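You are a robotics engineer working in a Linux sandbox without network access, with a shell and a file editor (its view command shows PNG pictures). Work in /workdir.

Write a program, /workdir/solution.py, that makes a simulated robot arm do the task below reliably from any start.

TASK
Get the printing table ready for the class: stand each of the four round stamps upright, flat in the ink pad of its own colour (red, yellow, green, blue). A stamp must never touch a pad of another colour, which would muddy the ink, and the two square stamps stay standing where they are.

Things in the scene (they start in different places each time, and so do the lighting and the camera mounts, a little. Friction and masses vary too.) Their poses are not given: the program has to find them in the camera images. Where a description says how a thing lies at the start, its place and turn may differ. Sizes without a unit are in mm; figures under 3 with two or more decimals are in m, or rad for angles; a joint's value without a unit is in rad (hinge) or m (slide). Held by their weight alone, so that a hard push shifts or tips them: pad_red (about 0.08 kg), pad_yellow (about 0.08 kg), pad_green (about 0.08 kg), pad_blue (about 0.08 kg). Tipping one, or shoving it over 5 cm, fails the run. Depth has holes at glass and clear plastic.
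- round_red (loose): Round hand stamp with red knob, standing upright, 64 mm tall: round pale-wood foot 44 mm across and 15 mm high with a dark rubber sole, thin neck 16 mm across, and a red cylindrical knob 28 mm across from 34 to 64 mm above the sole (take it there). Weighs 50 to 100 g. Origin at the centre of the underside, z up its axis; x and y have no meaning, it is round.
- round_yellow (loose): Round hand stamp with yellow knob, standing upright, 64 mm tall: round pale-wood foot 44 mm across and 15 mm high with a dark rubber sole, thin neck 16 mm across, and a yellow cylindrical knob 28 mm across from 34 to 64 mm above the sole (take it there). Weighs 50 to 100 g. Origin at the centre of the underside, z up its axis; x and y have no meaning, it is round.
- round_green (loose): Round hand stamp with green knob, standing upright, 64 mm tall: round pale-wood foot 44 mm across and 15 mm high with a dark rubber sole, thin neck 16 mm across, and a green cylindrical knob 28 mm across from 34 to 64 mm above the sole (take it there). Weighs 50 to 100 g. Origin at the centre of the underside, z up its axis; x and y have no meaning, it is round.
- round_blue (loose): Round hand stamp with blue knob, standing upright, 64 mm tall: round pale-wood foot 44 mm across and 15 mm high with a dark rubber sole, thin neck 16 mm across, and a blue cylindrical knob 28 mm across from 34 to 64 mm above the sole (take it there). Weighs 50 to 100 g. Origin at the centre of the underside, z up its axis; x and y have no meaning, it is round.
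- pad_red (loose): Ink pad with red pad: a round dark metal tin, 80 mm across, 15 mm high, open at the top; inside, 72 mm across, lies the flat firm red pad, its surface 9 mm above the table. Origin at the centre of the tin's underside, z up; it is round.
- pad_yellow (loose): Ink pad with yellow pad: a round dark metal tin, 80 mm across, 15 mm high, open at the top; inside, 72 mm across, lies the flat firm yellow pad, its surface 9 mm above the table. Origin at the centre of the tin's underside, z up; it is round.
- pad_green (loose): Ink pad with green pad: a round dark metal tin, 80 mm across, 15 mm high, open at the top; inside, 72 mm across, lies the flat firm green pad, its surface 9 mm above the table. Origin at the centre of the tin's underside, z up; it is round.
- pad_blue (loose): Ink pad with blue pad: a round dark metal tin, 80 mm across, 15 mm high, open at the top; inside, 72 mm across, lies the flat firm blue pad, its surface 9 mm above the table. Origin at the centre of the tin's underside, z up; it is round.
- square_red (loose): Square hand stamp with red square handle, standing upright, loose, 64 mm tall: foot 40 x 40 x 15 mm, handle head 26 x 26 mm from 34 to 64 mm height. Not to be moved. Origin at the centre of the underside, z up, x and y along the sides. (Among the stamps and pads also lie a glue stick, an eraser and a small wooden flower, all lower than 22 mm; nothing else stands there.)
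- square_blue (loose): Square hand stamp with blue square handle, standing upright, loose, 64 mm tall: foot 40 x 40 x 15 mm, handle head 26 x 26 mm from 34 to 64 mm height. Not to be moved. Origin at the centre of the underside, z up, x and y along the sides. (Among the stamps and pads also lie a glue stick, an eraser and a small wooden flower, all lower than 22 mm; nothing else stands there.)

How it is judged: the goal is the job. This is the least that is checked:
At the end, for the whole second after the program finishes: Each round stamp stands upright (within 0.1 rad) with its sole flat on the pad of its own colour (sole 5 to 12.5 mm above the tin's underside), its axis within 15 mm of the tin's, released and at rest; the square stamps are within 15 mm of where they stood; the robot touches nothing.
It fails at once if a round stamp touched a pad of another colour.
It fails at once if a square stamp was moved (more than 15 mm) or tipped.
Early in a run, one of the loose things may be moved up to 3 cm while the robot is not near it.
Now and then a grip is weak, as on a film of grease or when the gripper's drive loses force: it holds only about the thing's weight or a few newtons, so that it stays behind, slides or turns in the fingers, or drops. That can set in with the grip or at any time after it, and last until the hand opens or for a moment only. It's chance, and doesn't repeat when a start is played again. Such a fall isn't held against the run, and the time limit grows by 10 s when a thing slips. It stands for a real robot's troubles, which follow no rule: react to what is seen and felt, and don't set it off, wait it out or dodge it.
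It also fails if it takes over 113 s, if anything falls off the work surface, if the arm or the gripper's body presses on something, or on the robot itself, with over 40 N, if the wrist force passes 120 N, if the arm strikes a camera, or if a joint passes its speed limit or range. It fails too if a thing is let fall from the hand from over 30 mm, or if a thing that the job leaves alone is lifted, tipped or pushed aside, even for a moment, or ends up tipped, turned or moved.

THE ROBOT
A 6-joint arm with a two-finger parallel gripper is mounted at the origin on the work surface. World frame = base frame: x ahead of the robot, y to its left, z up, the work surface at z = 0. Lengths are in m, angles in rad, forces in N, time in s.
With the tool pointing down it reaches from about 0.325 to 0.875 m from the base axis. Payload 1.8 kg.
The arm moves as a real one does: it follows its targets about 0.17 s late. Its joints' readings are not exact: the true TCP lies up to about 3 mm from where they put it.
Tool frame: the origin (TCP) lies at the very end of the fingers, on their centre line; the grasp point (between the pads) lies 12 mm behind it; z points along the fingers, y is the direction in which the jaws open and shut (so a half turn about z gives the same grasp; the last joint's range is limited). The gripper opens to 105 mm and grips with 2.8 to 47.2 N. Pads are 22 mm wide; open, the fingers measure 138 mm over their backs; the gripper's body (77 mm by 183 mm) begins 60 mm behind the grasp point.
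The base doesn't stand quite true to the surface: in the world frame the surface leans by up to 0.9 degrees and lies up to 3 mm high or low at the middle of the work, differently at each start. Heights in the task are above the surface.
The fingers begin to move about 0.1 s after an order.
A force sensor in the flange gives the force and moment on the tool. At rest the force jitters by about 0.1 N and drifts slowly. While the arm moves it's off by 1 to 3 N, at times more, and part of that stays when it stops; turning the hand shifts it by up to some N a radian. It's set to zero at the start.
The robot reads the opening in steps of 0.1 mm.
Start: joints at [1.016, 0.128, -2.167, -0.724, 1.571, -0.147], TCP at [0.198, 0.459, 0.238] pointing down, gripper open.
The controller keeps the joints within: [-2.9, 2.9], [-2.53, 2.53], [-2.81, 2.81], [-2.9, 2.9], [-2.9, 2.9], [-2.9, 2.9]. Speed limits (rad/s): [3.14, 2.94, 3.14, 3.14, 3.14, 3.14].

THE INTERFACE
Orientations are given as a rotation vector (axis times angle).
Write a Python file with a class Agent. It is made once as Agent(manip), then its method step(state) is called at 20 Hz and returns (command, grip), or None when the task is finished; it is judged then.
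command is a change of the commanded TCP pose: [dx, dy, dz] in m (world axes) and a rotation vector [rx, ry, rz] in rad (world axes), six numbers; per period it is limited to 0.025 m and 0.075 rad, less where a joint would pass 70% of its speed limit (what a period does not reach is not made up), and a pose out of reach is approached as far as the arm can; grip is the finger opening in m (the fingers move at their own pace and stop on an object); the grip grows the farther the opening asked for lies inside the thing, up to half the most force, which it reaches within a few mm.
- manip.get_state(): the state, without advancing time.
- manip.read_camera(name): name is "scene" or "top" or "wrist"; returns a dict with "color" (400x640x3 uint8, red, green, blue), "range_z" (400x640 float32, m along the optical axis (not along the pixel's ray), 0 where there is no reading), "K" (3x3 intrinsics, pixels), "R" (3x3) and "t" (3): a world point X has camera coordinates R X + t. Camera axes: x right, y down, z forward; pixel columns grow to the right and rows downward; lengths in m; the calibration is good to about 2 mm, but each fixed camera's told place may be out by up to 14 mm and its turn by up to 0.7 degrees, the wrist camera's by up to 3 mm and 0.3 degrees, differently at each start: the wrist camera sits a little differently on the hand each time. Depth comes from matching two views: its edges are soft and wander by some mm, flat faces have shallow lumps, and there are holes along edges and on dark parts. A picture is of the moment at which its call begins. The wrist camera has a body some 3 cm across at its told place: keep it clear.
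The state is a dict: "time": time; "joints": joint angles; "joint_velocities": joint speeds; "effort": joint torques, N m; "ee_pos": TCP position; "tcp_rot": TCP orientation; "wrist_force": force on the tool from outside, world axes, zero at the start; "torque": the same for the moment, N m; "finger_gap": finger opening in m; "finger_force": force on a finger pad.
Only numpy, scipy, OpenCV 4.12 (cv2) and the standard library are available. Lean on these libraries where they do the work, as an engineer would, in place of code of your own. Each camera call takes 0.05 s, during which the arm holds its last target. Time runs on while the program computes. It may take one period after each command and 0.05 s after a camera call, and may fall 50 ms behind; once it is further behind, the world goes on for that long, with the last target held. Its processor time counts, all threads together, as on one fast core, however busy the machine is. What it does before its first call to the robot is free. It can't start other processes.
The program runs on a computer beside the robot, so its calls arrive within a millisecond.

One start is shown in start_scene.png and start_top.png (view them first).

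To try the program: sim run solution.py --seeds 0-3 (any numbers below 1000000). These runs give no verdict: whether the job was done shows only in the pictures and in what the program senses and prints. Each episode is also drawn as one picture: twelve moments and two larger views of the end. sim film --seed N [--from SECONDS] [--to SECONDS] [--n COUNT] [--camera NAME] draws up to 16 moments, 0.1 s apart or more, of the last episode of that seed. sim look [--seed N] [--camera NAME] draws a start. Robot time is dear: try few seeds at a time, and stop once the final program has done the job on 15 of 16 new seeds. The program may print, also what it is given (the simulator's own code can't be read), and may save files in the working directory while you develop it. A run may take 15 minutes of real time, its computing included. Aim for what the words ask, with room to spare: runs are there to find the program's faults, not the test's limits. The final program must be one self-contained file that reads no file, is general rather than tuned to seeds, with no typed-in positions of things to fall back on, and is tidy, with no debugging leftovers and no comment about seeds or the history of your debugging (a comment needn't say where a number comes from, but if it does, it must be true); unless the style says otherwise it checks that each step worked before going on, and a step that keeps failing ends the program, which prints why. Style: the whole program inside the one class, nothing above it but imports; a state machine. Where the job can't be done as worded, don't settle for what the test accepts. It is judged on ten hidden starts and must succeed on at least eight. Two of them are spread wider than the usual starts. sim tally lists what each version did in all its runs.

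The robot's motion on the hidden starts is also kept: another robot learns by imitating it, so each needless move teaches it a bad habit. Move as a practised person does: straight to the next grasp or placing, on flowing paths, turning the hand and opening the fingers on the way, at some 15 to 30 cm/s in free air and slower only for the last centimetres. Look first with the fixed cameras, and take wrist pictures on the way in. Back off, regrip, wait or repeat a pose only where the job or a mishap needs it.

View /workdir/start_scene.png

View /workdir/start_top.png

```bash
cd /workdir; ls -la; sim --help; sim run --help; nproc; python3 -V
```

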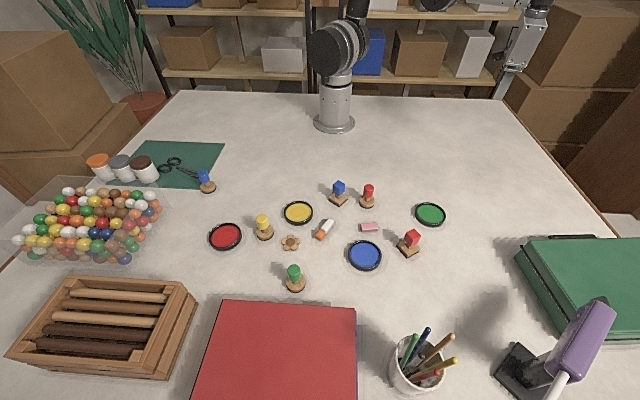

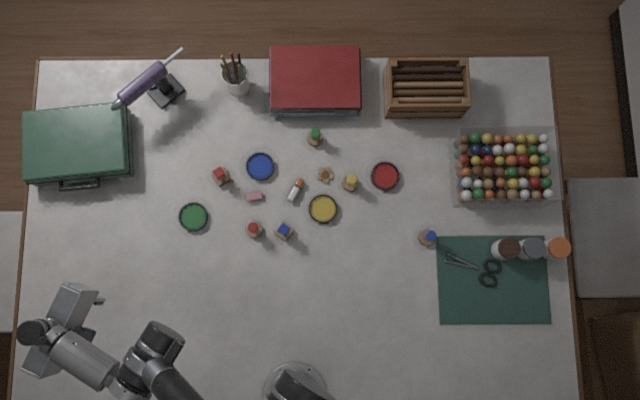

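```text
total 724
drwxr-xr-x  3 agent agent   4096 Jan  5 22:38 .
drwxr-xr-x 23 root  root    4096 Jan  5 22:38 ..
drwxr-xr-x  2 agent agent   4096 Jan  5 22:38 pics
-rw-r--r--  1 agent agent 404323 Jan  1  1970 start_scene.png
-rw-r--r--  1 agent agent 322243 Jan  1  1970 start_top.png
usage: sim [-h] {run,look,film,tally} ...

positional arguments:
  {run,look,film,tally}

options:
  -h, --help            show this help message and exit
usage: sim run [-h] [--seeds SEEDS] [--film] program

positional arguments:
  program

options:
  -h, --help     show this help message and exit
  --seeds SEEDS
  --film
4
Python 3.13.15
```

```bash
cd /workdir; mkdir -p data; cat > cap.py <<'E'
import numpy as np, pickle, os, time
class Agent:
    def __init__(s, m): s.m=m
    def step(s, st):
        d={n:s.m.read_camera(n) for n in ("scene","top","wrist")}
        d['top2']=s.m.read_camera('top')
        d['st']=st
        pickle.dump(d,open('/workdir/data/s_%d.pkl'%time.time_ns(),'wb'))
        np.set_printoptions(precision=4,suppress=True)
        print(st)
        for n in ("scene","top","wrist"): print(n,d[n]['K'].ravel(),d[n]['R'].ravel(),-d[n]['R'].T@d[n]['t'])
        return None
E
sim run cap.py --seeds 0-7; ls data pics; sim look --help; sim film --help
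```

```text
seed 0: ran (1.5 s)
  peaks (forces smoothed over 0.04 s; joint_speed as a share of its limit): {'wrist_N': 0.01, 'joint_speed': 0.0}
  printed:
    {'time': 0.0, 'joints': array([ 1.0163,  0.1288, -2.1679, -0.7237,  1.5708, -0.1467]), 'joint_velocities': array([ 0.0016, -0.0008, -0.003 , -0.0007, -0.0027, -0.0004]), 'effort': array([ -0.0235, -16.7828,  19.1695,  -3.3063,  -0.0119,   0.0088]), 'ee_pos': array([0.198 , 0.4585, 0.2376]), 'tcp_rot': array([ 2.6245,  1.7251, -0.003 ]), 'wrist_force': array([0., 0., 0.]), 'torque': array([-0.0001, -0.0009,  0.0005]), 'finger_force': 0.0, 'finger_gap': 0.105343}
    scene [265.409   0.    320.406   0.    265.409 201.334   0.      0.      1.   ] [-0.0664  0.9976  0.0195  0.773   0.0638 -0.6312 -0.631  -0.0268 -0.7754] [0.9485 0.0022 0.5969]
    top [526.8573   0.     306.6552   0.     526.8573 209.0445   0.       0.
       1.    ] [-0.013  -0.9999 -0.008  -0.9817  0.0143 -0.1899  0.19    0.0054 -0.9818] [ 0.2436 -0.0388  1.4249]
    wrist [400.1142   0.     323.9873   0.     400.1142 200.1971   0.       0.
       1.    ] [ 0.918  -0.3965  0.0004 -0.3791 -0.8773  0.2943 -0.1163 -0.2703 -0.9557] [0.2381 0.5284 0.3912]
seed 1: ran (1.5 s)
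  peaks (forces smoothed over 0.04 s; joint_speed as a share of its limit): {'wrist_N': 0.01, 'joint_speed': 0.0}
  printed:
    {'time': 0.0, 'joints': array([ 1.0163,  0.1288, -2.1679, -0.7238,  1.5708, -0.1467]), 'joint_velocities': array([-0.0008,  0.0005, -0.0031,  0.0002,  0.0034,  0.0026]), 'effort': array([ -0.1962, -25.2433,  12.7857,  -3.3141,   0.008 ,   0.0205]), 'ee_pos': array([0.198 , 0.4585, 0.2376]), 'tcp_rot': array([ 2.6245,  1.7251, -0.0031]), 'wrist_force': array([0., 0., 0.]), 'torque': array([0.0104, 0.0069, 0.0039]), 'finger_force': 0.0, 'finger_gap': 0.105343}
    scene [265.409   0.    320.406   0.    265.409 201.334   0.      0.      1.   ] [-0.002   1.      0.0096  0.7499  0.0078 -0.6615 -0.6615  0.0059 -0.7499] [ 0.9614 -0.0115  0.5423]
    top [526.8573   0.     306.6552   0.     526.8573 209.0445   0.       0.
       1.    ] [-0.0376 -0.9992 -0.0131 -0.982   0.0394 -0.1847  0.1851  0.0059 -0.9827] [ 0.2337 -0.0121  1.4403]
    wrist [400.1142   0.     323.9873   0.     400.1142 200.1971   0.       0.
       1.    ] [ 0.918  -0.3965  0.0004 -0.3791 -0.8773  0.2942 -0.1163 -0.2703 -0.9557] [0.2381 0.5284 0.3912]
seed 2: ran (1.5 s)
  peaks (forces smoothed over 0.04 s; joint_speed as a share of its limit): {'wrist_N': 0.01, 'joint_speed': 0.0}
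  printed:
    {'time': 0.0, 'joints': array([ 1.0163,  0.1288, -2.1679, -0.7237,  1.5708, -0.1467]), 'joint_velocities': array([-0.0012, -0.0014,  0.0017,  0.0011,  0.0018, -0.0028]), 'effort': array([  0.0223, -25.8216,  12.6181,  -3.304 ,  -0.0087,  -0.0159]), 'ee_pos': array([0.198 , 0.4585, 0.2376]), 'tcp_rot': array([ 2.6245,  1.7251, -0.0031]), 'wrist_force': array([0., 0., 0.]), 'torque': array([-0.0002,  0.0015,  0.0011]), 'finger_force': 0.0, 'finger_gap': 0.105343}
    scene [265.409   0.    320.406   0.    265.409 201.334   0.      0.      1.   ] [-0.0878  0.9961  0.0024  0.7673  0.0692 -0.6375 -0.6353 -0.0541 -0.7704] [0.9636 0.0138 0.573 ]
    top [526.8573   0.     306.6552   0.     526.8573 209.0445   0.       0.
       1.    ] [ 0.013  -0.9999  0.0108 -0.9797 -0.0149 -0.2001  0.2003 -0.008  -0.9797] [ 0.2305 -0.0153  1.45  ]
    wrist [400.1142   0.     323.9873   0.     400.1142 200.1971   0.       0.
       1.    ] [ 0.918  -0.3965  0.0004 -0.3791 -0.8773  0.2943 -0.1163 -0.2703 -0.9557] [0.2381 0.5284 0.3912]
seed 3: ran (1.5 s)
  peaks (forces smoothed over 0.04 s; joint_speed as a share of its limit): {'wrist_N': 0.01, 'joint_speed': 0.0}
  printed:
    {'time': 0.0, 'joints': array([ 1.0163,  0.1288, -2.1679, -0.7237,  1.5708, -0.1467]), 'joint_velocities': array([-0.0015,  0.0018,  0.0002,  0.0024, -0.0007, -0.0018]), 'effort': array([  0.2388, -16.9573,  19.1049,  -3.2781,   0.0137,  -0.003 ]), 'ee_pos': array([0.198 , 0.4585, 0.2376]), 'tcp_rot': array([ 2.6245,  1.7251, -0.0031]), 'wrist_force': array([0., 0., 0.]), 'torque': array([-0.0082,  0.0013,  0.0062]), 'finger_force': 0.0, 'finger_gap': 0.105343}
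    scene [265.409   0.    320.406   0.    265.409 201.334   0.      0.      1.   ] [-0.0616  0.9981 -0.0044  0.7792  0.0453 -0.6252 -0.6238 -0.0419 -0.7805] [0.9583 0.0036 0.5785]
    top [526.8573   0.     306.6552   0.     526.8573 209.0445   0.       0.
       1.    ] [ 0.0234 -0.9997 -0.0032 -0.9826 -0.0224 -0.1841  0.184   0.0075 -0.9829] [ 0.2248 -0.0227  1.4441]
    wrist [400.1142   0.     323.9873   0.     400.1142 200.1971   0.       0.
       1.    ] [ 0.918  -0.3965  0.0004 -0.3791 -0.8773  0.2943 -0.1163 -0.2703 -0.9557] [0.2381 0.5284 0.3912]
seed 4: ran (1.5 s)
  peaks (forces smoothed over 0.04 s; joint_speed as a share of its limit): {'wrist_N': 0.01, 'joint_speed': 0.0}
  printed:
    {'time': 0.0, 'joints': array([ 1.0163,  0.1288, -2.1679, -0.7237,  1.5708, -0.1467]), 'joint_velocities': array([-0.0003,  0.0008, -0.0005, -0.0017, -0.0017,  0.0008]), 'effort': array([ -0.1353, -16.5587,  12.7661,  -3.309 ,  -0.0308,  -0.0122]), 'ee_pos': array([0.198 , 0.4585, 0.2376]), 'tcp_rot': array([ 2.6245,  1.7251, -0.0031]), 'wrist_force': array([0., 0., 0.]), 'torque': array([ 0.0014, -0.0027,  0.0127]), 'finger_force': 0.0, 'finger_gap': 0.105343}
    scene [265.409   0.    320.406   0.    265.409 201.334   0.      0.      1.   ] [-0.0515  0.9986 -0.0085  0.7376  0.0323 -0.6745 -0.6733 -0.041  -0.7382] [0.9687 0.0303 0.5791]
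    top [526.8573   0.     306.6552   0.     526.8573 209.0445   0.       0.
       1.    ] [ 0.0733 -0.9973  0.0041 -0.9792 -0.0728 -0.1892  0.189   0.0098 -0.9819] [ 0.2312 -0.0238  1.4423]
    wrist [400.1142   0.     323.9873   0.     400.1142 200.1971   0.       0.
       1.    ] [ 0.918  -0.3965  0.0004 -0.3791 -0.8773  0.2942 -0.1163 -0.2703 -0.9557] [0.2381 0.5284 0.3912]
seed 5: ran (1.5 s)
  peaks (forces smoothed over 0.04 s; joint_speed as a share of its limit): {'wrist_N': 0.01, 'joint_speed': 0.0}
  printed:
    {'time': 0.0, 'joints': array([ 1.0163,  0.1288, -2.1679, -0.7238,  1.5708, -0.1467]), 'joint_velocities': array([ 0.0009,  0.0034, -0.0016, -0.003 ,  0.0012, -0.0001]), 'effort': array([ -0.041 , -16.9688,  12.5853,  -3.2844,  -0.0376,   0.0103]), 'ee_pos': array([0.198 , 0.4585, 0.2376]), 'tcp_rot': array([ 2.6245,  1.7252, -0.003 ]), 'wrist_force': array([0., 0., 0.]), 'torque': array([-0.0122, -0.0043, -0.001 ]), 'finger_force': 0.0, 'finger_gap': 0.105343}
    scene [265.409   0.    320.406   0.    265.409 201.334   0.      0.      1.   ] [-0.0709  0.9972  0.0233  0.7685  0.0695 -0.6361 -0.636  -0.0272 -0.7712] [ 0.9587 -0.0074  0.5759]
    top [526.8573   0.     306.6552   0.     526.8573 209.0445   0.       0.
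       1.    ] [-0.0214 -0.9998 -0.0001 -0.9818  0.021  -0.1886  0.1885 -0.004  -0.9821] [ 0.2304 -0.0225  1.4262]
    wrist [400.1142   0.     323.9873   0.     400.1142 200.1971   0.       0.
       1.    ] [ 0.918  -0.3965  0.0004 -0.3791 -0.8773  0.2943 -0.1163 -0.2703 -0.9557] [0.2381 0.5284 0.3912]
seed 6: ran (1.5 s)
  peaks (forces smoothed over 0.04 s; joint_speed as a share of its limit): {'wrist_N': 0.01, 'joint_speed': 0.0}
  printed:
    {'time': 0.0, 'joints': array([ 1.0163,  0.1288, -2.1679, -0.7237,  1.5708, -0.1467]), 'joint_velocities': array([-0.0017,  0.0029,  0.0002, -0.0016, -0.001 ,  0.001 ]), 'effort': array([ -0.1962, -16.6334,  19.3   ,  -3.2854,   0.0062,   0.0098]), 'ee_pos': array([0.198 , 0.4585, 0.2376]), 'tcp_rot': array([ 2.6245,  1.7251, -0.003 ]), 'wrist_force': array([0., 0., 0.]), 'torque': array([ 0.0015, -0.0082,  0.0056]), 'finger_force': 0.0, 'finger_gap': 0.105343}
    scene [265.409   0.    320.406   0.    265.409 201.334   0.      0.      1.   ] [-0.0332  0.9994  0.006   0.7675  0.0294 -0.6403 -0.6401 -0.0166 -0.7681] [0.9581 0.0066 0.5832]
    top [526.8573   0.     306.6552   0.     526.8573 209.0445   0.       0.
       1.    ] [ 0.0158 -0.9999  0.0055 -0.9852 -0.0165 -0.1704  0.1705 -0.0027 -0.9854] [ 0.269  -0.0318  1.44  ]
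    wrist [400.1142   0.     323.9873   0.     400.1142 200.1971   0.       0.
       1.    ] [ 0.918  -0.3965  0.0004 -0.3791 -0.8773  0.2942 -0.1163 -0.2703 -0.9557] [0.2381 0.5284 0.3912]
seed 7: ran (1.5 s)
  peaks (forces smoothed over 0.04 s; joint_speed as a share of its limit): {'wrist_N': 0.01, 'joint_speed': 0.0}
  printed:
    {'time': 0.0, 'joints': array([ 1.0163,  0.1288, -2.1679, -0.7238,  1.5708, -0.1467]), 'joint_velocities': array([-0.0011,  0.0001,  0.001 ,  0.0005,  0.0027, -0.0015]), 'effort': array([  0.0871, -16.9727,  19.0568,  -3.2502,  -0.0233,  -0.0307]), 'ee_pos': array([0.198 , 0.4585, 0.2376]), 'tcp_rot': array([ 2.6245,  1.7251, -0.0031]), 'wrist_force': array([0., 0., 0.]), 'torque': array([ 0.0096, -0.0034, -0.0089]), 'finger_force': 0.0, 'finger_gap': 0.105343}
    scene [265.409   0.    320.406   0.    265.409 201.334   0.      0.      1.   ] [-0.0329  0.9995 -0.0023  0.7685  0.0239 -0.6394 -0.639  -0.0228 -0.7688] [ 0.9366 -0.0102  0.5547]
    top [526.8573   0.     306.6552   0.     526.8573 209.0445   0.       0.
       1.    ] [ 0.1024 -0.9947 -0.0042 -0.9712 -0.099  -0.2168  0.2152  0.0262 -0.9762] [ 0.2006 -0.0443  1.4222]
    wrist [400.1142   0.     323.9873   0.     400.1142 200.1971   0.       0.
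       1.    ] [ 0.918  -0.3965  0.0004 -0.3791 -0.8773  0.2943 -0.1163 -0.2703 -0.9557] [0.2381 0.5284 0.3912]
8 run
data:
s_1799213635012908207.pkl
s_1799213635068510158.pkl
s_1799213635070572904.pkl
s_1799213635559659601.pkl
s_1799213641223863631.pkl
s_1799213641337518983.pkl
s_1799213641737640748.pkl
s_1799213642129605121.pkl

pics:
usage: sim look [-h] [--seed SEED] [--camera CAMERA]

options:
  -h, --help       show this help message and exit
  --seed SEED
  --camera CAMERA
usage: sim film [-h] [--seed SEED] [--from START] [--to STOP] [--n N]
                [--camera CAMERA]

options:
  -h, --help       show this help message and exit
  --seed SEED
  --from START
  --to STOP
  --n N
  --camera CAMERA
```

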